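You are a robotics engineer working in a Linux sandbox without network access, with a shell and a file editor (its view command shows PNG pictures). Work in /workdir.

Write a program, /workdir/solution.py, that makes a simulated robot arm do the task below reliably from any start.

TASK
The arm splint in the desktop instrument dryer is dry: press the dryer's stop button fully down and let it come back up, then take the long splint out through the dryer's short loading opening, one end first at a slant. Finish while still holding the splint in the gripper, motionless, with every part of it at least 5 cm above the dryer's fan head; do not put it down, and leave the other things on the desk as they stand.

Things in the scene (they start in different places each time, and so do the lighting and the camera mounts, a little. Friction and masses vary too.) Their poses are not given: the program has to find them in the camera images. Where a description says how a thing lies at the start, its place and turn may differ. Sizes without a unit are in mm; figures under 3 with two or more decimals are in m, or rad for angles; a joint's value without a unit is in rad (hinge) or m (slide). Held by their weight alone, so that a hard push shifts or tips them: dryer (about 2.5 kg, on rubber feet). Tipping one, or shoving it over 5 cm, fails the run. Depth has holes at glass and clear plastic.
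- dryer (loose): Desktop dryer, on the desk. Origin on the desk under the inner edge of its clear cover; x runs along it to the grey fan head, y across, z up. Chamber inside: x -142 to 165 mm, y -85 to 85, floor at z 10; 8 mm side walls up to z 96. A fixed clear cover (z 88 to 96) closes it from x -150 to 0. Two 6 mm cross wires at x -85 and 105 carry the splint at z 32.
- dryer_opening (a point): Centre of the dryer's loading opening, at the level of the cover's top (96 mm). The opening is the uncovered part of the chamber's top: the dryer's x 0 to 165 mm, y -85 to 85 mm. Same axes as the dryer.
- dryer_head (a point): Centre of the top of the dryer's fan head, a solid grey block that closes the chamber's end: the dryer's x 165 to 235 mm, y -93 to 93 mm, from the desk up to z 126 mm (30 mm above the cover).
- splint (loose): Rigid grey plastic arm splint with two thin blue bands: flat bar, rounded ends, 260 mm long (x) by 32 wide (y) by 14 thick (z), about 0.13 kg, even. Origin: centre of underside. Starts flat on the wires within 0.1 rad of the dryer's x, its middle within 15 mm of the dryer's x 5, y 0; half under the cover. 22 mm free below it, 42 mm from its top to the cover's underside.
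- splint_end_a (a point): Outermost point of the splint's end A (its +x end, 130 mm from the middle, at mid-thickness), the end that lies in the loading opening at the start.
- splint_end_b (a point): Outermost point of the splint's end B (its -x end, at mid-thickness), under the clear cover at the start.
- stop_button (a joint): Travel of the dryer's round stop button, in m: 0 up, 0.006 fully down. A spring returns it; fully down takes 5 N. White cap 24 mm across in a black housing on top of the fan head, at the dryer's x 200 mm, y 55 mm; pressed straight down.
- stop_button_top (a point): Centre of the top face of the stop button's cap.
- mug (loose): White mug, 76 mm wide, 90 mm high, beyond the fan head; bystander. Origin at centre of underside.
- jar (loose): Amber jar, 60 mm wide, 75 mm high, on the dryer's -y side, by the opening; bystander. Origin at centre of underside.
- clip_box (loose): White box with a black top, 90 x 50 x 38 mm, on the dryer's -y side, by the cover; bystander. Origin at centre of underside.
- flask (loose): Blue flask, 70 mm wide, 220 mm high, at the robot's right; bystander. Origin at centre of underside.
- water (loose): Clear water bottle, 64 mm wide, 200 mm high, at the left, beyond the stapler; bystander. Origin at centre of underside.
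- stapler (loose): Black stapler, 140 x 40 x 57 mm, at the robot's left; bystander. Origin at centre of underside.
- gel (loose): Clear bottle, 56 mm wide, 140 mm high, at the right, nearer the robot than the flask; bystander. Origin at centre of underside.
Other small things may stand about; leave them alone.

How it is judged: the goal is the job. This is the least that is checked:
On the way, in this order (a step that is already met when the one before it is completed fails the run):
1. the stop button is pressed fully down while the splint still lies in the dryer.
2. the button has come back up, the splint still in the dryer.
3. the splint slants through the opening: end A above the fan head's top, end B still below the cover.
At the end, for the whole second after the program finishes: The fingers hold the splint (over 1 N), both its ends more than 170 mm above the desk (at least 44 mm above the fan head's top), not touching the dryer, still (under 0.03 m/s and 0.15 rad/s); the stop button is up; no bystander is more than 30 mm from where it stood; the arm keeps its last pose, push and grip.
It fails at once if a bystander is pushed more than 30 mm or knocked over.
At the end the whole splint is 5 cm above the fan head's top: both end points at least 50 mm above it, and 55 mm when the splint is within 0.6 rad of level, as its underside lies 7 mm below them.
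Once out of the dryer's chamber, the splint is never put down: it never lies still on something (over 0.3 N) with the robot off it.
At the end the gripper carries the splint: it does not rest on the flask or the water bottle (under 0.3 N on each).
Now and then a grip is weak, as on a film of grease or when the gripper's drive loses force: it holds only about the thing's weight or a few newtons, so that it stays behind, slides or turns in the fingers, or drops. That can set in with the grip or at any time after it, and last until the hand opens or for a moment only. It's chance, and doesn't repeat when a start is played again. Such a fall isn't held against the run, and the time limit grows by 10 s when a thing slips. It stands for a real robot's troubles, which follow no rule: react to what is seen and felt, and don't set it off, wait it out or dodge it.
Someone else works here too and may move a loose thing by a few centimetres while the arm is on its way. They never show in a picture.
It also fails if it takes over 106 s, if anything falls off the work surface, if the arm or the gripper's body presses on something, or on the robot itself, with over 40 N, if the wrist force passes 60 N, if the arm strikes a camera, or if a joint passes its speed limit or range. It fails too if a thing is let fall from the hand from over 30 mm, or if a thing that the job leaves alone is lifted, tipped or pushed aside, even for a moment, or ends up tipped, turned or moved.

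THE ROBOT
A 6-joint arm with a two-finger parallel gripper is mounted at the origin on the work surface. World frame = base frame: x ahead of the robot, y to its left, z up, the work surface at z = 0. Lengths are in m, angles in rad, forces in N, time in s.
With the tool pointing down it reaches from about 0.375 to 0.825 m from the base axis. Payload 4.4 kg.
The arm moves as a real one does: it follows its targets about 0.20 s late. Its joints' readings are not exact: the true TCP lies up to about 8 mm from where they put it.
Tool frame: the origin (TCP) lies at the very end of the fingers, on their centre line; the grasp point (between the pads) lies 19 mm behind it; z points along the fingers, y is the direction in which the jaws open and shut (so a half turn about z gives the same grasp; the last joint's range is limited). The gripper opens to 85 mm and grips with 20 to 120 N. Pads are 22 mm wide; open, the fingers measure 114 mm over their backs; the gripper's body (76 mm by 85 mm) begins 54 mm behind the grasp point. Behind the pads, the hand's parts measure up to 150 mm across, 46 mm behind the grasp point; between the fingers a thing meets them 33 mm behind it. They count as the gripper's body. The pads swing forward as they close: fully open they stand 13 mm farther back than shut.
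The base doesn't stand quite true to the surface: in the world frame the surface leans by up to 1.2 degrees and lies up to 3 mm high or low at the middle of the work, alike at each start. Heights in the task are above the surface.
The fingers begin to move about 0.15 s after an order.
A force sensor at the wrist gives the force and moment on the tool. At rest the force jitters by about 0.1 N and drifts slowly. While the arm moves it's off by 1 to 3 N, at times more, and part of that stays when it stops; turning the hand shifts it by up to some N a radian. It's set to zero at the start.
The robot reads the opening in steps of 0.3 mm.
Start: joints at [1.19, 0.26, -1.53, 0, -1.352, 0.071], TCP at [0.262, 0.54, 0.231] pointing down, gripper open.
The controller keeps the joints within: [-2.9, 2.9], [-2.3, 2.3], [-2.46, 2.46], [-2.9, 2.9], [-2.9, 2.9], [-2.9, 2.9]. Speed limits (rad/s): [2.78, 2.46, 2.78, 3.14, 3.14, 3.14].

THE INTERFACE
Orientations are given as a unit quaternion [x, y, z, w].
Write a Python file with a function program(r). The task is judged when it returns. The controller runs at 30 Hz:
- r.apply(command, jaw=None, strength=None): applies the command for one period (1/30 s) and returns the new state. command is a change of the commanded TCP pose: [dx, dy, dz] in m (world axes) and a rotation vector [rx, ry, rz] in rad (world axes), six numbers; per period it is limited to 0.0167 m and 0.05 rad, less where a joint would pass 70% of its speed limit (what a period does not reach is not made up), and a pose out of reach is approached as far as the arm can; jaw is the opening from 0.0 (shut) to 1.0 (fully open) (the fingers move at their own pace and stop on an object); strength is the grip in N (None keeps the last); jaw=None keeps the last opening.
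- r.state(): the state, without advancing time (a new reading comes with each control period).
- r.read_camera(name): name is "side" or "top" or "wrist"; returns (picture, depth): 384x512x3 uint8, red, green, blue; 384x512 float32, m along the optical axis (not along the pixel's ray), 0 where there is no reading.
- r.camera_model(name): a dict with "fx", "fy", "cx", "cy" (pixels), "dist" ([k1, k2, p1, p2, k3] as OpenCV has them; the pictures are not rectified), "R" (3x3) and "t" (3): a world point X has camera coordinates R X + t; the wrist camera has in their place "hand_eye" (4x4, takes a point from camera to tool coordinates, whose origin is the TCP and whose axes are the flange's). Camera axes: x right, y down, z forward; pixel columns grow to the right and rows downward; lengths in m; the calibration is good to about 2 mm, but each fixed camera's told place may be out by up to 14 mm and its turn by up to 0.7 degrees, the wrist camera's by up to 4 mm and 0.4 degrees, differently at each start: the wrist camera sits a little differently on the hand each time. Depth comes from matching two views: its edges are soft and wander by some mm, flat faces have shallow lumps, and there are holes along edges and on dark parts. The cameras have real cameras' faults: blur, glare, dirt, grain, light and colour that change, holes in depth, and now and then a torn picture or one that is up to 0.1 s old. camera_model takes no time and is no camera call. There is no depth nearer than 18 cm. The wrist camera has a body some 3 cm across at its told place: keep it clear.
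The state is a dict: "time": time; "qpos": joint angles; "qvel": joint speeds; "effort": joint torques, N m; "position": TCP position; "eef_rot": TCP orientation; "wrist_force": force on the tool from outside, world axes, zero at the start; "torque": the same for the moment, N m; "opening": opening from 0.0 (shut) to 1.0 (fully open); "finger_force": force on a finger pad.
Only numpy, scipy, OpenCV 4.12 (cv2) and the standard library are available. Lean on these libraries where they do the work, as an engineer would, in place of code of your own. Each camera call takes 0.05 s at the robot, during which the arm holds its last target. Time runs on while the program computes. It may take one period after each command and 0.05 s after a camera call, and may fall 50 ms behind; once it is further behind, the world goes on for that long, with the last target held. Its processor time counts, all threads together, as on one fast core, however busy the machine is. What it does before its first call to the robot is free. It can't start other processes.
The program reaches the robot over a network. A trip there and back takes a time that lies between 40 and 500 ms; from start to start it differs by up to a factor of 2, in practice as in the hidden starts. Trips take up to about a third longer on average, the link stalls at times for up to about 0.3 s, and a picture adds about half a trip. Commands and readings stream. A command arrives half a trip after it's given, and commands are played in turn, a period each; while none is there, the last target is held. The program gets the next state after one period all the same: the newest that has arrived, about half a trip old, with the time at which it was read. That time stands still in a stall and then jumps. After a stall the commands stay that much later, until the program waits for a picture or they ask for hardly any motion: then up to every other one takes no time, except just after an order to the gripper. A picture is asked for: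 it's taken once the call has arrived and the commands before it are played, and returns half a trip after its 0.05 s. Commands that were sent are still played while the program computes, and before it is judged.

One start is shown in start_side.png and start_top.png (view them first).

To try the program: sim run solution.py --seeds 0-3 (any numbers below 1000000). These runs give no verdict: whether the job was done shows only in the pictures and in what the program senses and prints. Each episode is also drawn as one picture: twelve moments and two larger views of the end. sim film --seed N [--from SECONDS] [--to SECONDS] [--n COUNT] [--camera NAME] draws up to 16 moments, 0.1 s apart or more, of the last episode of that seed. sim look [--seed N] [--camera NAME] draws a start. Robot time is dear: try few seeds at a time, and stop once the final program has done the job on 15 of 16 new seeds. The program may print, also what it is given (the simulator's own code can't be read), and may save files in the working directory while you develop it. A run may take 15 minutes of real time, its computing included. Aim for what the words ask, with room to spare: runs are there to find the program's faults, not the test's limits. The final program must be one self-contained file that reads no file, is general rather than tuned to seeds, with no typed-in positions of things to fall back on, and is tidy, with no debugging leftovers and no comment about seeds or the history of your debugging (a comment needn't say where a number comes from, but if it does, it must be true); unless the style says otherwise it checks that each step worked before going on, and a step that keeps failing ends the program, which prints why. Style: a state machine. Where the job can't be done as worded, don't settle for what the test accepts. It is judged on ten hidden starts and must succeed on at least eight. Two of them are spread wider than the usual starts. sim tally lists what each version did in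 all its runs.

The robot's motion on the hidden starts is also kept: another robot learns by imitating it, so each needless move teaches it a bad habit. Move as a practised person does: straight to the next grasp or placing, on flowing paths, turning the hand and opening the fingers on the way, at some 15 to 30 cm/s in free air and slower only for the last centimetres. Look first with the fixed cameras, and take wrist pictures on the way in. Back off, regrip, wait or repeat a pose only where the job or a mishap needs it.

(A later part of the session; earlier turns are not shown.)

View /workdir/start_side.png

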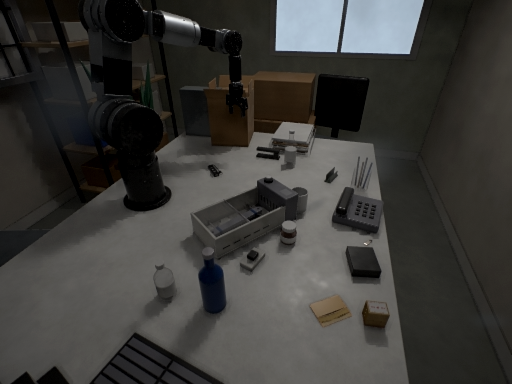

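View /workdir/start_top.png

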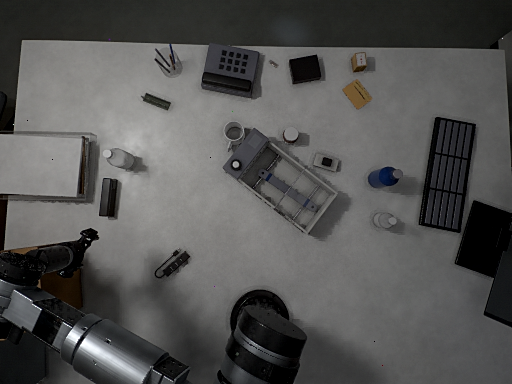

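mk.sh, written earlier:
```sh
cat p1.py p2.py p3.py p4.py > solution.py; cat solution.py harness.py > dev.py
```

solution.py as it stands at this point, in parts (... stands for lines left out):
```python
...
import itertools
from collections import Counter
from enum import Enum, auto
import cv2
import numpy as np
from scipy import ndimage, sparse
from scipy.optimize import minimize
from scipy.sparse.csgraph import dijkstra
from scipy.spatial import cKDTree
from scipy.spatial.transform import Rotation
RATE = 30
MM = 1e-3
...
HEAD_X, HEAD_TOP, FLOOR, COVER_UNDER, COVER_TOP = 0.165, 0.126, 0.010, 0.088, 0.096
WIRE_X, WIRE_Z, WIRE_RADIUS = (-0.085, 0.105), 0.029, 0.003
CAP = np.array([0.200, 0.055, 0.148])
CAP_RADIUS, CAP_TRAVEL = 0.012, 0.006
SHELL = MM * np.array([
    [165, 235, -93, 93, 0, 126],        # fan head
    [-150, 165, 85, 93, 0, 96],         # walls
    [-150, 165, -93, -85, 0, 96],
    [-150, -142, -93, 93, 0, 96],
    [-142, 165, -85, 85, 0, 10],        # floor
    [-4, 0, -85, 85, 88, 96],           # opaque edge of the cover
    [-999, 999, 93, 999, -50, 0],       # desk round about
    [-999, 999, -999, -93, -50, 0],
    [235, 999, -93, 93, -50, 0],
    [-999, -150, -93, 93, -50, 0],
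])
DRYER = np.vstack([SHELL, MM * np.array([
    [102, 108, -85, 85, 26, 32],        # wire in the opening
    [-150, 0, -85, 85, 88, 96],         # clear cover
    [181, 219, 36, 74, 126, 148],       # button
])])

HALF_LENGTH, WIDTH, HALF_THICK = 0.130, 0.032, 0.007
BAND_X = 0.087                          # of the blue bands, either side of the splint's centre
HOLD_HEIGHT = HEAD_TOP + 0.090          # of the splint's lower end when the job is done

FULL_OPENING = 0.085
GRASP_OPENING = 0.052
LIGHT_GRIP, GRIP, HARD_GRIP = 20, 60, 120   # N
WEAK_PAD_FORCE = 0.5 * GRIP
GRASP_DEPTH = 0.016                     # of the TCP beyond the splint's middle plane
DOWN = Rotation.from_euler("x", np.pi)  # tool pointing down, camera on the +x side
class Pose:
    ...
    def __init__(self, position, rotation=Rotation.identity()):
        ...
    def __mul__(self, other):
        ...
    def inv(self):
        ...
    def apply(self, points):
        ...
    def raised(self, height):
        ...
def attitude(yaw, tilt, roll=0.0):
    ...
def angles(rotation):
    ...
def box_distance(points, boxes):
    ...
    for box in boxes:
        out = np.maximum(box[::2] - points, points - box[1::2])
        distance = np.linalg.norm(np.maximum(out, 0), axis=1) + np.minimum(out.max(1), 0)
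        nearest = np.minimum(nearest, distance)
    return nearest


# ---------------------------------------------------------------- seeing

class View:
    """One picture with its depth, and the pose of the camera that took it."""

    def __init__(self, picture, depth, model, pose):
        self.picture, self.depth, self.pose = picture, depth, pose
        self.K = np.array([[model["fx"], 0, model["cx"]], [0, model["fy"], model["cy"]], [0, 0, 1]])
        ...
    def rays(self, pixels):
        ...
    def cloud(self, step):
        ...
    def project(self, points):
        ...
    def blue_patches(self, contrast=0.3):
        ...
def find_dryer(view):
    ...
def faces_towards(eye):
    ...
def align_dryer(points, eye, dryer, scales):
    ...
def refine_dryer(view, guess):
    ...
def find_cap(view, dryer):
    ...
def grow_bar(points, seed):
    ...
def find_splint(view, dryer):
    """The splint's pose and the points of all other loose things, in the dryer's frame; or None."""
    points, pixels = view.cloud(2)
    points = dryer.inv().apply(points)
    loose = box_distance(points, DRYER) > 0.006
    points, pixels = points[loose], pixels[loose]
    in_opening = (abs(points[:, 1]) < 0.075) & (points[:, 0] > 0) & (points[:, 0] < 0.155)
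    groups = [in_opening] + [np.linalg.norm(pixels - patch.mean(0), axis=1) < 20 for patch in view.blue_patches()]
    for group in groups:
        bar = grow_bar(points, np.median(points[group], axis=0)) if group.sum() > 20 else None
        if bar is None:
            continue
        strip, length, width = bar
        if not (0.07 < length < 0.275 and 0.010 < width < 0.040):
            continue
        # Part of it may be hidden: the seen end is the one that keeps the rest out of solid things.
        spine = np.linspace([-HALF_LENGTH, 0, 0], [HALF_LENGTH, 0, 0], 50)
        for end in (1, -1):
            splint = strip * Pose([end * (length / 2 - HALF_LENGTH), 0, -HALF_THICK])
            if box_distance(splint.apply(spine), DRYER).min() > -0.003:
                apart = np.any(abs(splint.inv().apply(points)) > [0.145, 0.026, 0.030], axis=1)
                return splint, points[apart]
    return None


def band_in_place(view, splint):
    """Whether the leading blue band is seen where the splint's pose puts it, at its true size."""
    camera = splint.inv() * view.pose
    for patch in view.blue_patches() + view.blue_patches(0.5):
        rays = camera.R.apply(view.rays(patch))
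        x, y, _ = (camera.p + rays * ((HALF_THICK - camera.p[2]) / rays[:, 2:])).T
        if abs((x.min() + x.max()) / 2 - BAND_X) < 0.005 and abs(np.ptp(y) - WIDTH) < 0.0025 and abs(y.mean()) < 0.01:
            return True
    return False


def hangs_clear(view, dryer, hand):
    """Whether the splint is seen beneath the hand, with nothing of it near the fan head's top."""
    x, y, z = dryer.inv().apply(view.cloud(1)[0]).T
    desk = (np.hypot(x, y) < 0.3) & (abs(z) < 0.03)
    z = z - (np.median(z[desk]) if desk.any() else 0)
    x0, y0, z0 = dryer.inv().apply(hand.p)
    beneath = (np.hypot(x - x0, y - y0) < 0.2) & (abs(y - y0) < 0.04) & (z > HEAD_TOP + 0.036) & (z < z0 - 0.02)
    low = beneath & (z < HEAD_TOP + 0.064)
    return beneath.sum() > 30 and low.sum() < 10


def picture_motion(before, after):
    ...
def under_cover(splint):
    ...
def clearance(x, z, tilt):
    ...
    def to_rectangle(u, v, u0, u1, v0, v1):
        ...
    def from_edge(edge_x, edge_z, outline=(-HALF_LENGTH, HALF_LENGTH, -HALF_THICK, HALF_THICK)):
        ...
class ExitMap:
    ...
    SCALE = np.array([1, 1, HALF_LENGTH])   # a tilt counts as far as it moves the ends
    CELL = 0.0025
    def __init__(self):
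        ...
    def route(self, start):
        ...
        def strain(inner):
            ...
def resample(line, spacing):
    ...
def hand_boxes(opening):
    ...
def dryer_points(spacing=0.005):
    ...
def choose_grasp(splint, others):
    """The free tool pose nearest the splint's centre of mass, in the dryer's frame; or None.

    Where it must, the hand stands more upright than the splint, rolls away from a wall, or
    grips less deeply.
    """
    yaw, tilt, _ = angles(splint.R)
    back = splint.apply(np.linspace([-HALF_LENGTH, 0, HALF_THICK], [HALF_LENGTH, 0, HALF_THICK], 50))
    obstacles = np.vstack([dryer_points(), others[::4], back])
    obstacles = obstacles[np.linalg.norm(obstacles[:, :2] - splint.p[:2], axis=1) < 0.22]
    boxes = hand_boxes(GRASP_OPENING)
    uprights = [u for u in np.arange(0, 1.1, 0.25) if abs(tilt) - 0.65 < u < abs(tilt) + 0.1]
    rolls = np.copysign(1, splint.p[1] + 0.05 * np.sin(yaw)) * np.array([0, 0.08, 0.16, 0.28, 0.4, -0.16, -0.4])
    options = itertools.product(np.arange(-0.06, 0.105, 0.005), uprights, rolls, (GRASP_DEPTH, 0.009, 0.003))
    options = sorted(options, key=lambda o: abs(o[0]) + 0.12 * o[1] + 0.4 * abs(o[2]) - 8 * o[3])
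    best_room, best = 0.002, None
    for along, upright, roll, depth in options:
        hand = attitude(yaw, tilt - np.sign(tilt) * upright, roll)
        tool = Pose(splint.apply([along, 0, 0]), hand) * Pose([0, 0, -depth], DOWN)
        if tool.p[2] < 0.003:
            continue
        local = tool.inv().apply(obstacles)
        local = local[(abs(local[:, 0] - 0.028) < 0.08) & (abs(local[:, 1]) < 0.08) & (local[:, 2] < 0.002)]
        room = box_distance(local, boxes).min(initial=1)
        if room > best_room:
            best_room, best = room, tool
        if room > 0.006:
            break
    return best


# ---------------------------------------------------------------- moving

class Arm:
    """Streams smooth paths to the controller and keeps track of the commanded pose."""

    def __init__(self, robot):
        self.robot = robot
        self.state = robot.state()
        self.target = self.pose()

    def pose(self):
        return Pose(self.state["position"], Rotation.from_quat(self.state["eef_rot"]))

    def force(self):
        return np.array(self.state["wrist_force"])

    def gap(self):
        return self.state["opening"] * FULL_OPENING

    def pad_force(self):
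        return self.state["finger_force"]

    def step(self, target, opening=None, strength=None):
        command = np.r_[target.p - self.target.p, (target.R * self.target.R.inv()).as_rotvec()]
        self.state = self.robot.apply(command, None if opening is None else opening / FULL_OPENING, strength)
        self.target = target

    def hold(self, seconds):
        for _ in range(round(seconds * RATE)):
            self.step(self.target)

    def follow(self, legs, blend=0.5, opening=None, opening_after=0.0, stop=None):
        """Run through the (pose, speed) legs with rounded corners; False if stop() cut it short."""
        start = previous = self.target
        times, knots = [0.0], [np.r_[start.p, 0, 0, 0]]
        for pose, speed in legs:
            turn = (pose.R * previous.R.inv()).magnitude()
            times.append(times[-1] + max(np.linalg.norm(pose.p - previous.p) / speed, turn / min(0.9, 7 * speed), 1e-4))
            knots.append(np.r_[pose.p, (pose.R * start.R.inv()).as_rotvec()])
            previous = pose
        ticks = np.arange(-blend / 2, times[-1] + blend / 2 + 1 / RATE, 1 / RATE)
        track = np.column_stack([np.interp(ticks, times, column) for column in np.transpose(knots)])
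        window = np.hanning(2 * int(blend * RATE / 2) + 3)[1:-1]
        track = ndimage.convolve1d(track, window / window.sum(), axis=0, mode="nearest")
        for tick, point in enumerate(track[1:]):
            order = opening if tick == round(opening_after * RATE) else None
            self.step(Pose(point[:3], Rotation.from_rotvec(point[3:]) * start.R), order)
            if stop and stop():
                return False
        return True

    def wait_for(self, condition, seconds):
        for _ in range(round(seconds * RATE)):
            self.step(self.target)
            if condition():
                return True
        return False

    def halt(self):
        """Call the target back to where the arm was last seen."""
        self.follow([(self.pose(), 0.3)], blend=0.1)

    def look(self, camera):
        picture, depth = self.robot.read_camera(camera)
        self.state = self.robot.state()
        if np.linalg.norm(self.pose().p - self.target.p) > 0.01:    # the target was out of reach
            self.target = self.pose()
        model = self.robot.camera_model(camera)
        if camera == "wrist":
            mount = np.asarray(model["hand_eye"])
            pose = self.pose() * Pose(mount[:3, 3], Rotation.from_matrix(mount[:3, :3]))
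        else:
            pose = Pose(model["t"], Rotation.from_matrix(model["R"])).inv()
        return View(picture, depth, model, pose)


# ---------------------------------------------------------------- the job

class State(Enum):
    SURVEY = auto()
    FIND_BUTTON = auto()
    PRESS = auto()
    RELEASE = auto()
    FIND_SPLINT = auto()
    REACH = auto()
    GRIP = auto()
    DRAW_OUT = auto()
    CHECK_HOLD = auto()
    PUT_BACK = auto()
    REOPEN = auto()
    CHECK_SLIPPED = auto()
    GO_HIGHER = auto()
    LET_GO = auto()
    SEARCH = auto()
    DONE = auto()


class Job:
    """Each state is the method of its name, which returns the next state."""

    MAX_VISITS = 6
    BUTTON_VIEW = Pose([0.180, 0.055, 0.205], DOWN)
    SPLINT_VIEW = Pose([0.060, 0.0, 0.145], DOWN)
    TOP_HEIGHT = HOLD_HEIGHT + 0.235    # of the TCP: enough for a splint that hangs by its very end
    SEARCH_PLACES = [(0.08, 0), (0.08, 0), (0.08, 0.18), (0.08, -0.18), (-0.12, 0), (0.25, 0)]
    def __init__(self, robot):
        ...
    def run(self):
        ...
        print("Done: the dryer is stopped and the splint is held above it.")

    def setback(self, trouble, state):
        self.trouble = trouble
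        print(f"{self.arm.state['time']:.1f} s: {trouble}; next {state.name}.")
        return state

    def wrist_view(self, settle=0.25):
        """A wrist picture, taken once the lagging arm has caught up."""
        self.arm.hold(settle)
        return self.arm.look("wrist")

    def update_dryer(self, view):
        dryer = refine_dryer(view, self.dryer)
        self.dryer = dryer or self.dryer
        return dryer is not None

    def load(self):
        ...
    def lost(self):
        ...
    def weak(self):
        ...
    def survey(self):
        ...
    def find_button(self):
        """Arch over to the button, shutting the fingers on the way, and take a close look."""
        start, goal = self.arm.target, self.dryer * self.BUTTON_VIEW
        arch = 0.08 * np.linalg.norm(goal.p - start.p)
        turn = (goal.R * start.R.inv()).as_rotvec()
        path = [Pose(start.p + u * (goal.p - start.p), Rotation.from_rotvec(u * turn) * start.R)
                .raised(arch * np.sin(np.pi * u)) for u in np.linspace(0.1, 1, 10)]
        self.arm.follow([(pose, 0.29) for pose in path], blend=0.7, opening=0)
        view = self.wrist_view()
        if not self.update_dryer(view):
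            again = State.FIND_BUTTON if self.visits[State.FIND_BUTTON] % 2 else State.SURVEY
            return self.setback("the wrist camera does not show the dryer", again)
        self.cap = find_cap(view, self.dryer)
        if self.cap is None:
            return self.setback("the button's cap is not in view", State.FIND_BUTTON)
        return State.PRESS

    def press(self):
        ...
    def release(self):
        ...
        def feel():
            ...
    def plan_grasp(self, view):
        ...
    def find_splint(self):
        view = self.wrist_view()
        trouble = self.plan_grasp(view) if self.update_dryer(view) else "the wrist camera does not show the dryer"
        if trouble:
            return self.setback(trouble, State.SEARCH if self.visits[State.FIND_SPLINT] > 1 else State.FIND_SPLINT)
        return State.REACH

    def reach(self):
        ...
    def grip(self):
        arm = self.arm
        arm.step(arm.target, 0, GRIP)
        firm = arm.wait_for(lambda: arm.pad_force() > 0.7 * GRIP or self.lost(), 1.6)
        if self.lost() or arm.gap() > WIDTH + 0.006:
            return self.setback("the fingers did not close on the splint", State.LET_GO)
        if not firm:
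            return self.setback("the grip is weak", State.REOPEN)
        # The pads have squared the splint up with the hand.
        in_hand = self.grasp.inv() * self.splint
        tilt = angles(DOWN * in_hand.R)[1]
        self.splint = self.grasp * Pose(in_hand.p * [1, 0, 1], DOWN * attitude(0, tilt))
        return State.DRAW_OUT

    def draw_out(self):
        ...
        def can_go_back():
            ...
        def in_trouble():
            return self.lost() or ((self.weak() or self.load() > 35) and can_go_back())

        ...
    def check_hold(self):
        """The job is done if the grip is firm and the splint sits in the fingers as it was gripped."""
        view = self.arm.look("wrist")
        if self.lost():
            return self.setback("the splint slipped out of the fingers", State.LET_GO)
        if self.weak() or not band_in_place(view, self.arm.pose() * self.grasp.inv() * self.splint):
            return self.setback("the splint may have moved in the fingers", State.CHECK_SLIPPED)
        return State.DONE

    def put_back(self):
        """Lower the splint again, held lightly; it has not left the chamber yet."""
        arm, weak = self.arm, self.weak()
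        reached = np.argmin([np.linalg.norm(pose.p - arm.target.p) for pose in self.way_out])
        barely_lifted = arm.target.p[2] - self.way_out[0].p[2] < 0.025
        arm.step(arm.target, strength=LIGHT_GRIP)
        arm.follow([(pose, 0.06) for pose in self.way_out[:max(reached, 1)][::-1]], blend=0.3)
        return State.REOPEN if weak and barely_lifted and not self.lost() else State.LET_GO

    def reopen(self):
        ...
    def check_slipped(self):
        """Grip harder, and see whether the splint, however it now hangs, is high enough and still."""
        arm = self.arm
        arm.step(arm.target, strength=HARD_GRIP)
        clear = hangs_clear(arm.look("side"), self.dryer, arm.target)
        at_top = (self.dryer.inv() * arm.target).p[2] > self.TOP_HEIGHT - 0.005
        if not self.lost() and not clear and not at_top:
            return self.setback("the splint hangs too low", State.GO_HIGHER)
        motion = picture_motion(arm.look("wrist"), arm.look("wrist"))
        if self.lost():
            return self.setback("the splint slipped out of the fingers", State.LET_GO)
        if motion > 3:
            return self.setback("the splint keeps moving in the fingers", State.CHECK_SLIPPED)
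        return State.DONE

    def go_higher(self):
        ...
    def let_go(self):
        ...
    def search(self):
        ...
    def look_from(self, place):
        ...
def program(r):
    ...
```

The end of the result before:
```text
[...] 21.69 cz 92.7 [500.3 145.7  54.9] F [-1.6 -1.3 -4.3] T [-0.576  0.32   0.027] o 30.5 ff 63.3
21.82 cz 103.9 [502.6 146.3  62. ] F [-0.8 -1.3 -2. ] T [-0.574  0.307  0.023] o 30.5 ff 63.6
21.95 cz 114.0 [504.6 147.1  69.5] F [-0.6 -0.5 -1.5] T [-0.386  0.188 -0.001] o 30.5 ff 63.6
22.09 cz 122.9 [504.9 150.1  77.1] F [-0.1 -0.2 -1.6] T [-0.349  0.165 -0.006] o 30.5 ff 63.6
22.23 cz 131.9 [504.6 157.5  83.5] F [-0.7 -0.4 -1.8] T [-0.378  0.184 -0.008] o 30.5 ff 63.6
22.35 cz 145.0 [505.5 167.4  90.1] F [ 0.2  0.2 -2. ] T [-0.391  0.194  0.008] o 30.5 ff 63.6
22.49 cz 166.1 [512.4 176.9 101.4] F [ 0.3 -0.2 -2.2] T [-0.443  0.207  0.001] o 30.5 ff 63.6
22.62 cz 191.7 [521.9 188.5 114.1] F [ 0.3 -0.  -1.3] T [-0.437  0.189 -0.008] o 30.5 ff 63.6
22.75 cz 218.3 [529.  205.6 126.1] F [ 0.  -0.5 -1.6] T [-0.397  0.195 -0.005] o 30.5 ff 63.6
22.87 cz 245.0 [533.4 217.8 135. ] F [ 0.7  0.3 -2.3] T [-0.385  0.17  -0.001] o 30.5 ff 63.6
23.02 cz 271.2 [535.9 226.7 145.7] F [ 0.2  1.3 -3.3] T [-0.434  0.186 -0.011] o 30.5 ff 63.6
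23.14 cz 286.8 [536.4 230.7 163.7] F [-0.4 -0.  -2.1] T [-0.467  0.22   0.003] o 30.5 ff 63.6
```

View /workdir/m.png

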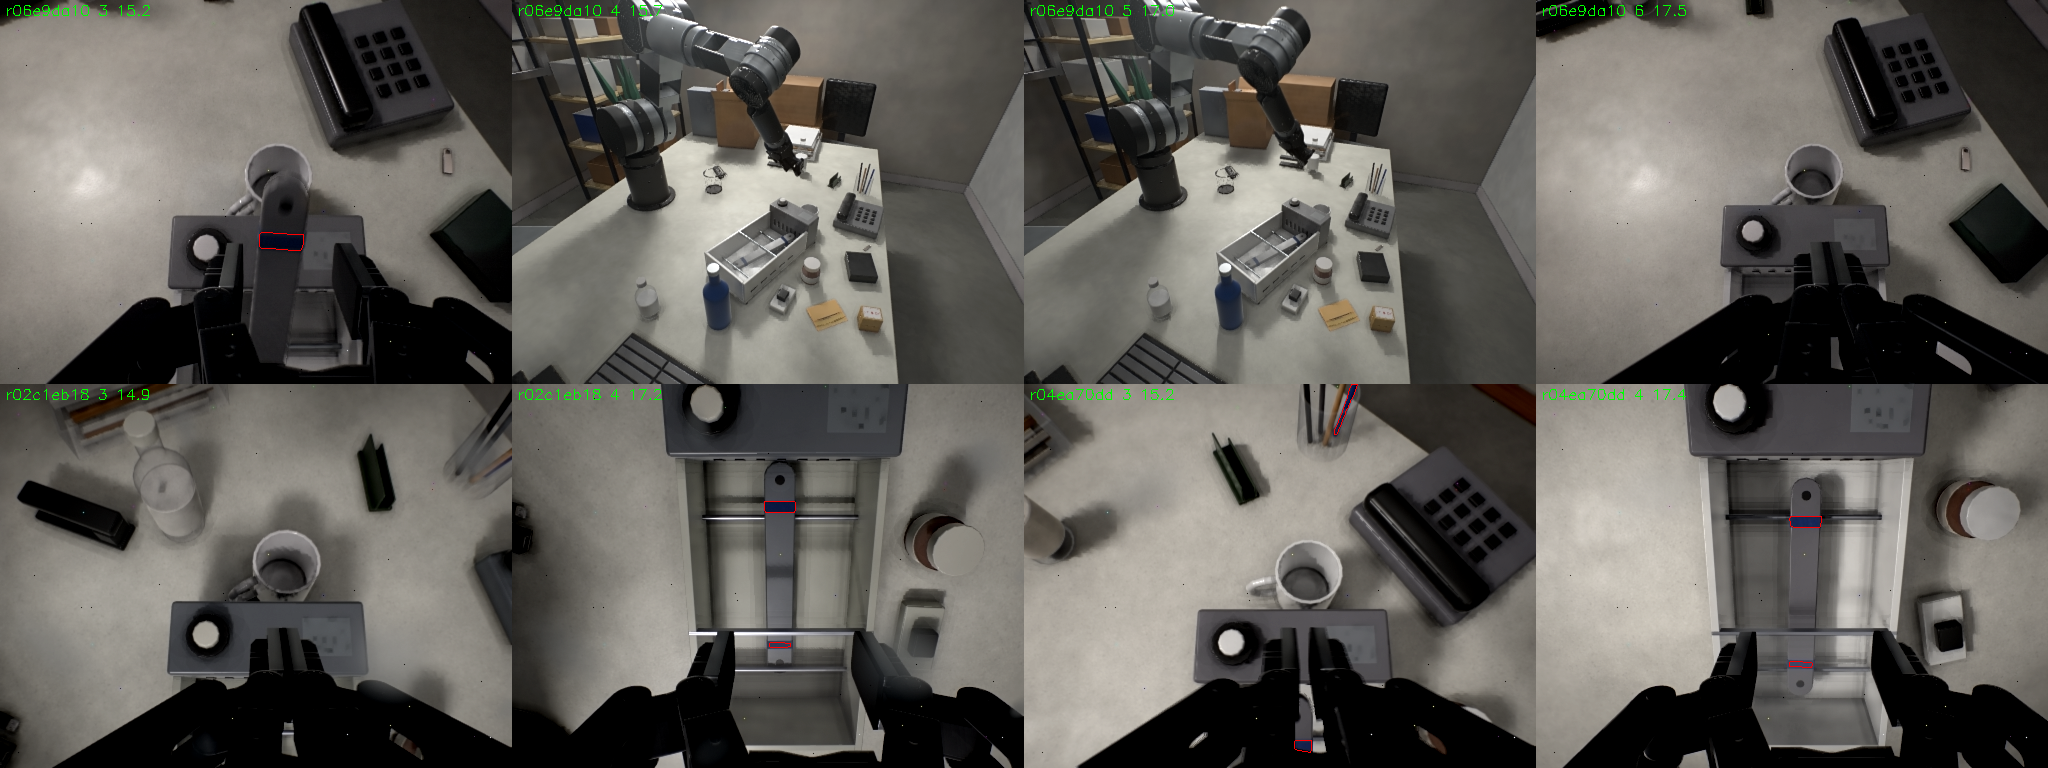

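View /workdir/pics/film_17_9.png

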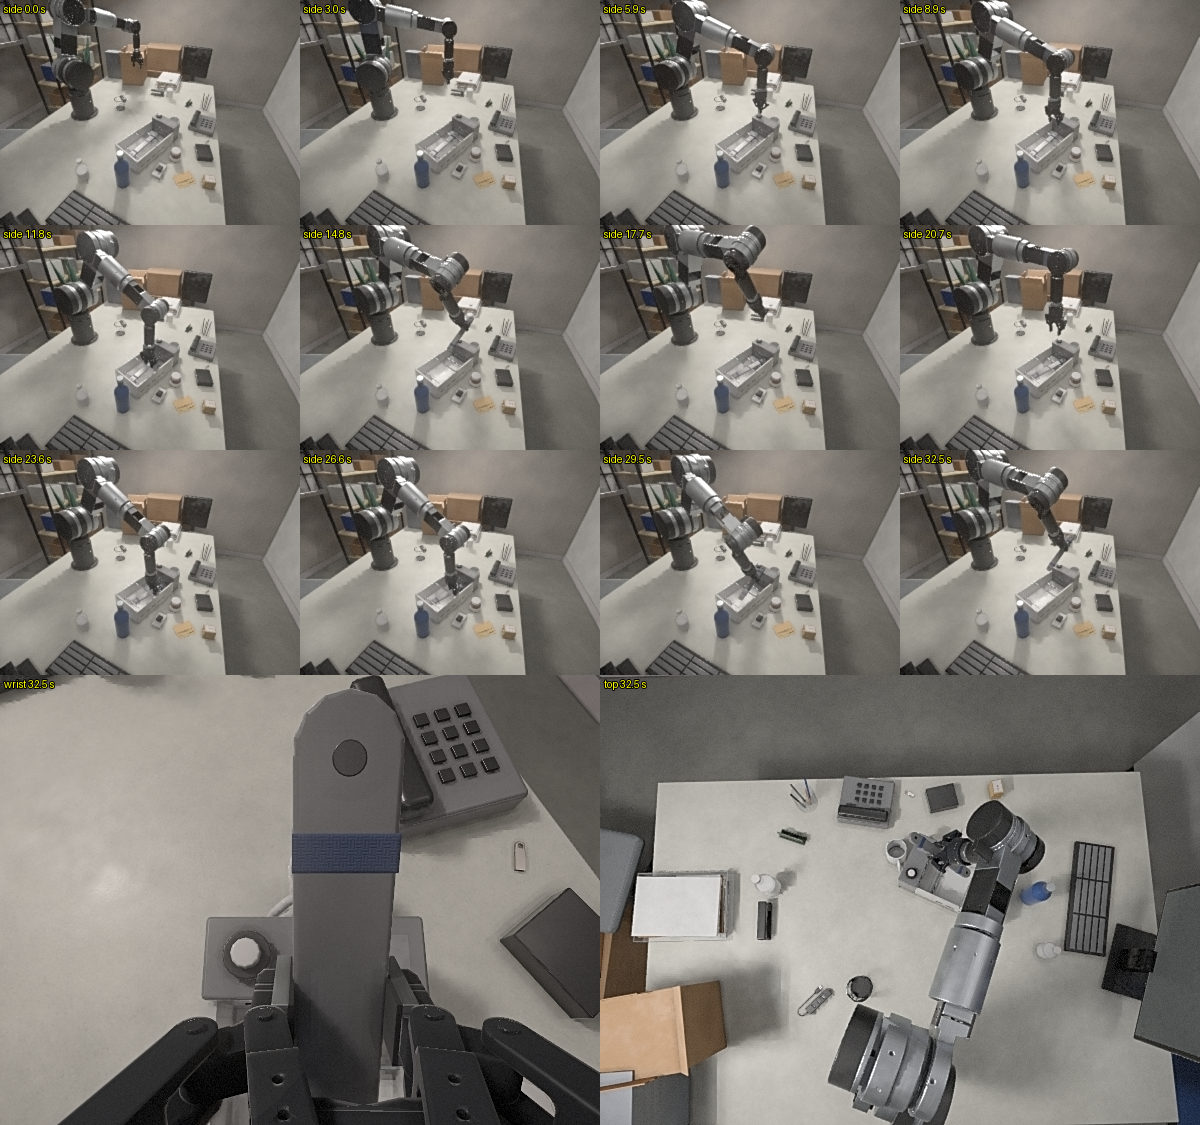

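```bash
cd /workdir; python3 - <<'E'
def rep(s,a,b):
    assert s.count(a)==1,(a,s.count(a)); return s.replace(a,b)
def cut(s,a,b,new):
    i=s.index(a);j=s.index(b,i);return s[:i]+new+s[j:]
s=open('p1.py').read()
s=cut(s,"        # Part of it may be hidden","def hangs_clear",'''        # Part of it may be hidden: the seen end is the one that keeps the rest out of solid things.
        spine = np.linspace([-HALF_LENGTH, 0, 0], [HALF_LENGTH, 0, 0], 50)
        for end in (1, -1):
            splint = strip * Pose([end * (length / 2 - HALF_LENGTH), 0, -HALF_THICK])
            splint = splint * Pose([band_shift(view, dryer * splint, 0.02) or 0, 0, 0])
            if box_distance(splint.apply(spine), DRYER).min() > -0.003:
                apart = np.any(abs(splint.inv().apply(points)) > [0.145, 0.026, 0.030], axis=1)
                return splint, points[apart & ~over_dryer(points)]
    return None


def band_shift(view, splint, limit):
    """How far along the splint its leading blue band is seen from where the pose puts it.

    None if no band of the true size lies within the limit.
    """
    camera = splint.inv() * view.pose
    for patch in view.blue_patches() + view.blue_patches(0.5):
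        rays = camera.R.apply(view.rays(patch))
        x, y, _ = (camera.p + rays * ((HALF_THICK - camera.p[2]) / rays[:, 2:])).T
        shift = (x.min() + x.max()) / 2 - BAND_X
        true_size = abs(np.ptp(y) - WIDTH) < 0.0025 and abs(np.ptp(x) - BAND_WIDTH) < 0.004
        if true_size and abs(shift) < limit and abs(y.mean()) < 0.012:
            return shift
    return None


''')
s=rep(s,"BAND_X = 0.087                          # of the blue bands, either side of the splint's centre","BAND_X, BAND_WIDTH = 0.087, 0.012       # the blue bands, either side of the splint's centre")
s=rep(s,'''# ---------------------------------------------------------------- seeing
''','''def over_dryer(points):
    x, y, _ = points.T
    return (x > -0.155) & (x < 0.24) & (abs(y) < 0.098)


# ---------------------------------------------------------------- seeing
''')
open('p1.py','w').write(s)

s=open('p3.py').read()
s=rep(s,'''        if np.linalg.norm(self.pose().p - self.target.p) > 0.01:    # the target was out of reach
            self.target = self.pose()
''','')
s=rep(s,'''stop=None):
        """Run through the (pose, speed) legs with rounded corners; False if stop() cut it short."""''','''watch=None):
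        """Run through the (pose, speed) legs with rounded corners; False if cut short.

        watch() is called after each period and cuts the path short by returning True.
        """''')
s=rep(s,"if stop and stop():","if watch and watch():")
s=rep(s,'''    def step(self''','''    def squeeze(self, strength):
        """Set the grip, from the next command on."""
        self.strength = strength

    def step(self''')
s=rep(s,"        self.target = self.pose()\n","        self.target = self.pose()\n        self.strength = GRIP\n")
s=rep(s,"opening=None, strength=None):","opening=None):")
s=rep(s,"/ FULL_OPENING, strength)","/ FULL_OPENING, self.strength)")
s=rep(s,"    def look(self",'''    def settled_view(self, settle=0.25):
        """A wrist picture, taken once the lagging arm has caught up."""
        self.hold(settle)
        view = self.look("wrist")
        if np.linalg.norm(self.pose().p - self.target.p) > 0.007:   # the target was out of reach
            self.target = self.pose()
        return view

    def look(self''')
s=s.replace("        self.strength = GRIP\n","        self.new_strength = None\n").replace("self.strength = strength","self.new_strength = strength")
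s=rep(s,"        self.state = self.robot.apply(command, None if opening is None else opening / FULL_OPENING, self.strength)\n        self.target = target\n","        jaw = None if opening is None else opening / FULL_OPENING\n        self.state = self.robot.apply(command, jaw, self.new_strength)\n        self.target, self.new_strength = target, None\n")
open('p3.py','w').write(s)

s=open('p4.py').read()
s=s.replace("stop=","watch=")
s=cut(s,"    def wrist_view","    def update_dryer","")
s=s.replace("self.wrist_view(","self.arm.settled_view(")
s=rep(s,"0.060, 0.0, 0.145","0.060, 0.0, 0.138")
s=rep(s,'''        self.cap = find_cap(view, self.dryer)
        if self.cap is None:
            return self.setback("the button's cap is not in view", State.FIND_BUTTON)
''','''        cap = find_cap(view, self.dryer)
        if cap is None and self.visits[State.FIND_BUTTON] == 1:
            return self.setback("the button's cap is not in view", State.FIND_BUTTON)
        self.cap = CAP if cap is None else cap
''')
s=rep(s,"        arm.step(arm.target, 0, GRIP)\n","        arm.squeeze(GRIP)\n        arm.step(arm.target, opening=0)\n")
s=rep(s,"arm.step(arm.target, strength=LIGHT_GRIP)","arm.squeeze(LIGHT_GRIP)")
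s=rep(s,'''            return self.lost() or ((self.weak() or self.load() > 35) and can_go_back())
''','''            if self.lost() or ((self.weak() or self.load() > 35) and can_go_back()):
                return True
            if self.weak():
                arm.squeeze(HARD_GRIP)
            return False
''')
s=rep(s,'''        view = self.arm.look("wrist")
        if self.lost():''','''        view = self.arm.settled_view()
        if self.lost():''')
s=rep(s,'''        if self.weak() or not band_in_place(view, self.arm.pose() * self.grasp.inv() * self.splint):''','''        if self.weak() or band_shift(view, self.arm.pose() * self.grasp.inv() * self.splint, 0.005) is None:''')
s=cut(s,"        arm.step(arm.target, strength=HARD_GRIP)","        if motion > 3",'''        arm.squeeze(HARD_GRIP)
        arm.step(arm.target)
        clear = hangs_clear(arm.look("side"), self.dryer, arm.target)
        at_top = (self.dryer.inv() * arm.target).p[2] > self.TOP_HEIGHT - 0.005
        if not (self.lost() or clear or at_top):
            return self.setback("the splint is not seen to hang clear", State.GO_HIGHER)
        motion = 0 if self.lost() else picture_motion(arm.look("wrist"), arm.settled_view(0.1))
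        if self.lost():
            return self.setback("the splint slipped out of the fingers", State.LET_GO)
''')
open('p4.py','w').write(s)
E
sh mk.sh; python3 -m pyflakes solution.py; awk 'length>120' solution.py; sed -n '/- moving/,$p' solution.py; (cat dev.py; echo "RISE,JAW,TICKS=.19,31.85,9"; cat fault.py) > f.py; sim run f.py --seeds 11-12
```

```text
    gaps = [from_edge(cover_x, cover_z) for cover_x in np.arange(0, -0.15, -0.015) for cover_z in (COVER_UNDER, COVER_TOP)]
# ---------------------------------------------------------------- moving

class Arm:
    """Streams smooth paths to the controller and keeps track of the commanded pose."""

    def __init__(self, robot):
        self.robot = robot
        self.state = robot.state()
        self.target = self.pose()
        self.new_strength = None

    def pose(self):
        return Pose(self.state["position"], Rotation.from_quat(self.state["eef_rot"]))

    def force(self):
        return np.array(self.state["wrist_force"])

    def gap(self):
        return self.state["opening"] * FULL_OPENING

    def pad_force(self):
        return self.state["finger_force"]

    def squeeze(self, strength):
        """Set the grip, from the next command on."""
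        self.new_strength = strength

    def step(self, target, opening=None):
        command = np.r_[target.p - self.target.p, (target.R * self.target.R.inv()).as_rotvec()]
        jaw = None if opening is None else opening / FULL_OPENING
        self.state = self.robot.apply(command, jaw, self.new_strength)
        self.target, self.new_strength = target, None

    def hold(self, seconds):
        for _ in range(round(seconds * RATE)):
            self.step(self.target)

    def follow(self, legs, blend=0.5, opening=None, opening_after=0.0, watch=None):
        """Run through the (pose, speed) legs with rounded corners; False if cut short.

        watch() is called after each period and cuts the path short by returning True.
        """
        start = previous = self.target
        times, knots = [0.0], [np.r_[start.p, 0, 0, 0]]
        for pose, speed in legs:
            turn = (pose.R * previous.R.inv()).magnitude()
            times.append(times[-1] + max(np.linalg.norm(pose.p - previous.p) / speed, turn / min(0.9, 7 * speed), 1e-4))
            knots.append(np.r_[pose.p, (pose.R * start.R.inv()).as_rotvec()])
            previous = pose
        ticks = np.arange(-blend / 2, times[-1] + blend / 2 + 1 / RATE, 1 / RATE)
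        track = np.column_stack([np.interp(ticks, times, column) for column in np.transpose(knots)])
        window = np.hanning(2 * int(blend * RATE / 2) + 3)[1:-1]
        track = ndimage.convolve1d(track, window / window.sum(), axis=0, mode="nearest")
        for tick, point in enumerate(track[1:]):
            order = opening if tick == round(opening_after * RATE) else None
            self.step(Pose(point[:3], Rotation.from_rotvec(point[3:]) * start.R), order)
            if watch and watch():
                return False
        return True

    def wait_for(self, condition, seconds):
        for _ in range(round(seconds * RATE)):
            self.step(self.target)
            if condition():
                return True
        return False

    def halt(self):
        """Call the target back to where the arm was last seen."""
        self.follow([(self.pose(), 0.3)], blend=0.1)

    def settled_view(self, settle=0.25):
        """A wrist picture, taken once the lagging arm has caught up."""
        self.hold(settle)
        view = self.look("wrist")
        if np.linalg.norm(self.pose().p - self.target.p) > 0.007:   # the target was out of reach
            self.target = self.pose()
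        return view

    def look(self, camera):
        picture, depth = self.robot.read_camera(camera)
        self.state = self.robot.state()
        model = self.robot.camera_model(camera)
        if camera == "wrist":
            mount = np.asarray(model["hand_eye"])
            pose = self.pose() * Pose(mount[:3, 3], Rotation.from_matrix(mount[:3, :3]))
        else:
            pose = Pose(model["t"], Rotation.from_matrix(model["R"])).inv()
        return View(picture, depth, model, pose)


# ---------------------------------------------------------------- the job

class State(Enum):
    SURVEY = auto()
    FIND_BUTTON = auto()
    PRESS = auto()
    RELEASE = auto()
    FIND_SPLINT = auto()
    REACH = auto()
    GRIP = auto()
    DRAW_OUT = auto()
    CHECK_HOLD = auto()
    PUT_BACK = auto()
    REOPEN = auto()
    CHECK_SLIPPED = auto()
    GO_HIGHER = auto()
    LET_GO = auto()
    SEARCH = auto()
    DONE = auto()


class Job:
    """Each state is the method of its name, which returns the next state."""

    MAX_VISITS = 6
    BUTTON_VIEW = Pose([0.180, 0.055, 0.205], DOWN)
    SPLINT_VIEW = Pose([0.060, 0.0, 0.138], DOWN)
    TOP_HEIGHT = HOLD_HEIGHT + 0.235    # of the TCP: enough for a splint that hangs by its very end
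    SEARCH_PLACES = [(0.08, 0), (0.08, 0), (0.08, 0.18), (0.08, -0.18), (-0.12, 0), (0.25, 0)]

    def __init__(self, robot):
        self.exits = ExitMap()
        self.arm = Arm(robot)
        self.visits = Counter()
        self.trouble = ""
        self.dryer = None               # in the world; the poses below are in the dryer's frame
        self.cap = self.splint = self.grasp = None
        self.touch_height = None        # at which the fingertips met the cap
        self.free_force = None          # wrist force before the fingers closed
        self.way_out = []               # tool poses in the world, from the grasp on
        self.searched = 0               # places looked at since the splint was lost

    def run(self):
        state = State.SURVEY
        while state is not State.DONE:
            self.visits[state] += 1
            if self.visits[state] > self.MAX_VISITS * (2 if state is State.SEARCH else 1):
                print(f"Giving up at {state.name}: {self.trouble}.")
                return
            state = getattr(self, state.name.lower())()
        print("Done: the dryer is stopped and the splint is held above it.")

    def setback(self, trouble, state):
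        self.trouble = trouble
        print(f"{self.arm.state['time']:.1f} s: {trouble}; next {state.name}.")
        return state

    def update_dryer(self, view):
        dryer = refine_dryer(view, self.dryer)
        self.dryer = dryer or self.dryer
        return dryer is not None

    def load(self):
        return np.linalg.norm(self.arm.force() - self.free_force)

    def lost(self):
        return self.arm.gap() < 0.008

    def weak(self):
        return self.arm.pad_force() < WEAK_PAD_FORCE

    def survey(self):
        """Find the dryer with the fixed cameras."""
        dryer = find_dryer(self.arm.look("top")) or find_dryer(self.arm.look("side"))
        if dryer is None and self.dryer is None:
            return self.setback("the fixed cameras do not show the dryer", State.SURVEY)
        self.dryer = dryer or self.dryer
        return State.FIND_BUTTON

    def find_button(self):
        """Arch over to the button, shutting the fingers on the way, and take a close look."""
        start, goal = self.arm.target, self.dryer * self.BUTTON_VIEW
        arch = 0.08 * np.linalg.norm(goal.p - start.p)
        turn = (goal.R * start.R.inv()).as_rotvec()
        path = [Pose(start.p + u * (goal.p - start.p), Rotation.from_rotvec(u * turn) * start.R)
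                .raised(arch * np.sin(np.pi * u)) for u in np.linspace(0.1, 1, 10)]
        self.arm.follow([(pose, 0.29) for pose in path], blend=0.7, opening=0)
        view = self.arm.settled_view()
        if not self.update_dryer(view):
            again = State.FIND_BUTTON if self.visits[State.FIND_BUTTON] % 2 else State.SURVEY
            return self.setback("the wrist camera does not show the dryer", again)
        cap = find_cap(view, self.dryer)
        if cap is None and self.visits[State.FIND_BUTTON] == 1:
            return self.setback("the button's cap is not in view", State.FIND_BUTTON)
        self.cap = CAP if cap is None else cap
        return State.PRESS

    def press(self):
        """Push the cap to its hard stop.

        The readings come late and the stop is stiff, so the target never leads the last free
        reading by much more than the button's travel, and from there it only creeps.
        """
        arm, top = self.arm, self.dryer * Pose(self.cap, DOWN)
        rest = arm.force()[2]
        arm.follow([(top.raised(0.025), 0.16), (top.raised(0.005), 0.08)], blend=0.35)
        touched, free_height = False, arm.pose().p[2]
        while arm.force()[2] - rest < 9 and arm.target.p[2] > top.p[2] - 0.016:
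            touched = touched or arm.pad_force() > 0.4 or arm.force()[2] - rest > 3.5
            if not touched:
                free_height = arm.pose().p[2]
            safe = min(free_height - CAP_TRAVEL - 0.001, top.p[2] - 0.002)
            drop = np.clip(arm.target.p[2] - safe, 0.0015 / RATE if touched else 0.0003 / RATE, 0.025 / RATE)
            arm.step(arm.target.raised(-drop))
        bottomed = arm.wait_for(lambda: arm.force()[2] - rest > 8, 0.6)
        depth = top.p[2] - arm.pose().p[2]
        if not (bottomed and 0 < depth < 0.013 and free_height - arm.pose().p[2] > 0.004):
            arm.follow([(top.raised(0.03), 0.1)])
            return self.setback("the button did not go down to its stop", State.FIND_BUTTON)
        self.touch_height = arm.pose().p[2] + CAP_TRAVEL
        return State.RELEASE

    def release(self):
        """Let the button up, feeling its spring follow, and swing over to the opening."""
        arm, top = self.arm, self.dryer * Pose(self.cap, DOWN)
        spring = []

        def feel():
            if 0.002 < self.touch_height - arm.pose().p[2] < 0.004:
                spring.append(arm.pad_force())

        arm.follow([(top.raised(0.003), 0.04), (top.raised(0.022), 0.12),
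                    (self.dryer * Pose([0.140, 0.030, 0.176], DOWN), 0.2), (self.dryer * self.SPLINT_VIEW, 0.2)],
                   opening=GRASP_OPENING, opening_after=0.7, watch=feel)
        if spring and max(spring) < 0.2:
            arm.follow([(self.dryer * self.SPLINT_VIEW.raised(0.05), 0.2)])
            return self.setback("the button did not come back up", State.FIND_BUTTON)
        return State.FIND_SPLINT

    def plan_grasp(self, view):
        """Find the splint and a free grasp on it; returns what went wrong, if anything."""
        found = find_splint(view, self.dryer)
        if found is None:
            return "the splint is not in view"
        self.splint, others = found
        pose = self.dryer * self.splint
        if not under_cover(self.splint) and pose.R.apply([1, 0, 0]) @ pose.p < -0.5 * np.linalg.norm(pose.p):
            self.splint = self.splint * Pose([0, 0, 0], attitude(np.pi, 0))     # spares the last joint
        self.grasp = choose_grasp(self.splint, others)
        return None if self.grasp else "there is no room for the hand at the splint"

    def find_splint(self):
        view = self.arm.settled_view()
        trouble = self.plan_grasp(view) if self.update_dryer(view) else "the wrist camera does not show the dryer"
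        if trouble:
            return self.setback(trouble, State.SEARCH if self.visits[State.FIND_SPLINT] > 1 else State.FIND_SPLINT)
        return State.REACH

    def reach(self):
        """Come in along the fingers until the pads stand either side of the splint."""
        grasp = self.dryer * self.grasp
        lead = np.clip(0.6 * np.linalg.norm(self.arm.target.p - grasp.p), 0.05, 0.12)
        legs = [(grasp * Pose([0, 0, -lead]), 0.18), (grasp * Pose([0, 0, -0.03]), 0.16), (grasp, 0.08)]
        self.free_force = self.arm.force()
        if not self.arm.follow(legs, blend=0.4, watch=lambda: self.load() > 10):
            self.arm.halt()
            return self.setback("the hand met something on its way in", State.LET_GO)
        return State.GRIP

    def grip(self):
        arm = self.arm
        arm.squeeze(GRIP)
        arm.step(arm.target, opening=0)
        firm = arm.wait_for(lambda: arm.pad_force() > 0.7 * GRIP or self.lost(), 1.6)
        if self.lost() or arm.gap() > WIDTH + 0.006:
            return self.setback("the fingers did not close on the splint", State.LET_GO)
        if not firm:
            return self.setback("the grip is weak", State.REOPEN)
        # The pads have squared the splint up with the hand.
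        in_hand = self.grasp.inv() * self.splint
        tilt = angles(DOWN * in_hand.R)[1]
        self.splint = self.grasp * Pose(in_hand.p * [1, 0, 1], DOWN * attitude(0, tilt))
        return State.DRAW_OUT

    def draw_out(self):
        """Tilt the splint up past the fan head, draw it from under the cover and lift it."""
        arm, hand = self.arm, self.splint.inv() * self.grasp
        (x, y, z), (yaw, tilt, roll) = self.splint.p, angles(self.splint.R)
        if under_cover(self.splint):
            route = self.exits.route(np.array([x, z, tilt]))
            speeds = np.clip(8 * clearance(*route.T), 0.055, 0.2)
            askew = np.interp(np.arange(len(route)), [2, 16], [1, 0])
            aside = np.interp(np.arange(len(route)), [2, 35], [1, 0])
            poses = [Pose([x, y * b, z], attitude(yaw * a, tilt, roll * a))
                     for (x, z, tilt), a, b in zip(route, askew, aside)]
        else:
            rise = max(HOLD_HEIGHT + HALF_LENGTH * abs(np.sin(tilt)) - z, 0.04)
            poses, speeds = [self.splint.raised(0.02), self.splint.raised(rise)], [0.08, 0.2]
        self.way_out = [self.dryer * pose * hand for pose in poses]

        def can_go_back():
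            splint = self.dryer.inv() * arm.target * hand.inv()
            return under_cover(splint) and splint.p[2] < COVER_UNDER

        def in_trouble():
            if self.lost() or ((self.weak() or self.load() > 35) and can_go_back()):
                return True
            if self.weak():
                arm.squeeze(HARD_GRIP)
            return False

        if arm.follow(list(zip(self.way_out, speeds)), blend=0.3, watch=in_trouble):
            return State.CHECK_HOLD
        if self.lost():
            return self.setback("the splint slipped out of the fingers", State.LET_GO)
        return self.setback("the grip went weak" if self.weak() else "the splint is caught", State.PUT_BACK)

    def check_hold(self):
        """The job is done if the grip is firm and the splint sits in the fingers as it was gripped."""
        view = self.arm.settled_view()
        if self.lost():
            return self.setback("the splint slipped out of the fingers", State.LET_GO)
        if self.weak() or band_shift(view, self.arm.pose() * self.grasp.inv() * self.splint, 0.005) is None:
            return self.setback("the splint may have moved in the fingers", State.CHECK_SLIPPED)
        return State.DONE

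    def put_back(self):
        """Lower the splint again, held lightly; it has not left the chamber yet."""
        arm, weak = self.arm, self.weak()
        reached = np.argmin([np.linalg.norm(pose.p - arm.target.p) for pose in self.way_out])
        barely_lifted = arm.target.p[2] - self.way_out[0].p[2] < 0.025
        arm.squeeze(LIGHT_GRIP)
        arm.follow([(pose, 0.06) for pose in self.way_out[:max(reached, 1)][::-1]], blend=0.3)
        return State.REOPEN if weak and barely_lifted and not self.lost() else State.LET_GO

    def reopen(self):
        """Open the fingers where they are, for a fresh grip."""
        arm = self.arm
        arm.step(arm.target, GRASP_OPENING)
        if not arm.wait_for(lambda: arm.gap() > WIDTH + 0.008, 2):
            return self.setback("the fingers do not open", State.REOPEN)
        return State.GRIP

    def check_slipped(self):
        """Grip harder, and see whether the splint, however it now hangs, is high enough and still."""
        arm = self.arm
        arm.squeeze(HARD_GRIP)
        arm.step(arm.target)
        clear = hangs_clear(arm.look("side"), self.dryer, arm.target)
        at_top = (self.dryer.inv() * arm.target).p[2] > self.TOP_HEIGHT - 0.005
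        if not (self.lost() or clear or at_top):
            return self.setback("the splint is not seen to hang clear", State.GO_HIGHER)
        motion = 0 if self.lost() else picture_motion(arm.look("wrist"), arm.settled_view(0.1))
        if self.lost():
            return self.setback("the splint slipped out of the fingers", State.LET_GO)
        if motion > 3:
            return self.setback("the splint keeps moving in the fingers", State.CHECK_SLIPPED)
        return State.DONE

    def go_higher(self):
        """Go high enough for the splint to hang straight down, and over the opening should it fall."""
        arm, tool = self.arm, self.dryer.inv() * self.arm.target
        hanging = HALF_LENGTH + abs((self.splint.inv() * self.grasp).p[0]) - GRASP_DEPTH
        height = min(max(HOLD_HEIGHT + hanging, tool.p[2] + 0.05), self.TOP_HEIGHT)
        legs = [(self.dryer * tool.raised((height - tool.p[2]) / 2), 0.15),
                (self.dryer * Pose([0.1, 0, height], tool.R), 0.15)]
        arm.follow(legs, blend=0.7, watch=self.lost)
        return State.CHECK_SLIPPED

    def let_go(self):
        """Open the fingers, to look for the splint afresh."""
        self.arm.step(self.arm.target, GRASP_OPENING)
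        if not self.lost():
            self.arm.hold(0.3)
        self.searched = 0
        return State.SEARCH

    def search(self):
        """Look down on the dryer, then round about it, until the splint is seen close below."""
        low = self.searched == 0 and (self.dryer.inv() * self.arm.target).p[2] < 0.11
        place = self.SEARCH_PLACES[self.searched % len(self.SEARCH_PLACES)]
        self.searched += 1
        trouble = self.look_from(Pose([*place, 0.19 if low else 0.27]))
        if not trouble and not under_cover(self.splint) and np.hypot(*(self.splint.p[:2] - place)) > 0.08:
            over = Pose([*self.splint.p[:2], 0.27], attitude(angles(self.splint.R)[0], 0))
            trouble = self.look_from(over)
        return self.setback(trouble, State.SEARCH) if trouble else State.REACH

    def look_from(self, place):
        """Back out along the fingers if low, go to the place and plan a grasp from there."""
        arm, goal = self.arm, self.dryer * place * Pose([0, 0, 0], DOWN)
        radius = np.hypot(*goal.p[:2])
        goal.p[:2] *= np.clip(radius, 0.39, 0.78) / radius
        back_out = np.clip(goal.p[2] - arm.target.p[2] - 0.04, 0, 0.12)
        arm.follow([(arm.target * Pose([0, 0, -back_out]), 0.18), (goal, 0.22)], blend=0.6)
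        view = self.arm.settled_view(settle=0.5)
        self.update_dryer(view)
        return self.plan_grasp(view)


def program(r):
    Job(r).run()
seed 11: ran (22.62 s, 0.39 s of it while the program computed)
  peaks (forces smoothed over 0.04 s; joint_speed as a share of its limit): {'wrist_N': 17.23, 'joint_speed': 0.22}
  printed:
      dryer [ 0.433 -0.188  0.001] 0.54 shift [15.8 -7.1  1. ]
      dryer [ 0.431 -0.186  0.001] 0.54 shift [-0.8  1.7 -0.1]
      splint [-2.  10.1 38.8] [-0.06  0.    0.  ] grasp (array([48.,  7., 23.]), array([-0.06,  0.  ,  0.  ]))
    FAULT 14.8333
    16.5 s: the splint may have moved in the fingers; next CHECK_SLIPPED.
    17.3 s: the splint is not seen to hang clear; next GO_HIGHER.
    Done: the dryer is stopped and the splint is held above it.
    LOG /workdir/data/r072024f7.pkl
seed 12: ran (20.31 s, 0.4 s of it while the program computed)
  peaks (forces smoothed over 0.04 s; joint_speed as a share of its limit): {'wrist_N': 14.24, 'joint_speed': 0.19}
  printed:
      dryer [0.532 0.078 0.001] 0.66 shift [-4.8  4.3  0.9]
      dryer [0.531 0.078 0.   ] 0.65 shift [-1.   0.6 -0.9]
      splint [ 0.6 -6.  38.9] [-0.06  0.   -0.  ] grasp (array([51., -9., 23.]), array([-0.06,  0.  ,  0.  ]))
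    FAULT 13.55
    15.0 s: the splint may have moved in the fingers; next CHECK_SLIPPED.
    15.6 s: the splint is not seen to hang clear; next GO_HIGHER.
    Done: the dryer is stopped and the splint is held above it.
    LOG /workdir/data/r05159c2e.pkl
seed 11 drawn, picture: /workdir/pics/film_20_11.png
seed 12 drawn, picture: /workdir/pics/film_20_12.png
2 run
```

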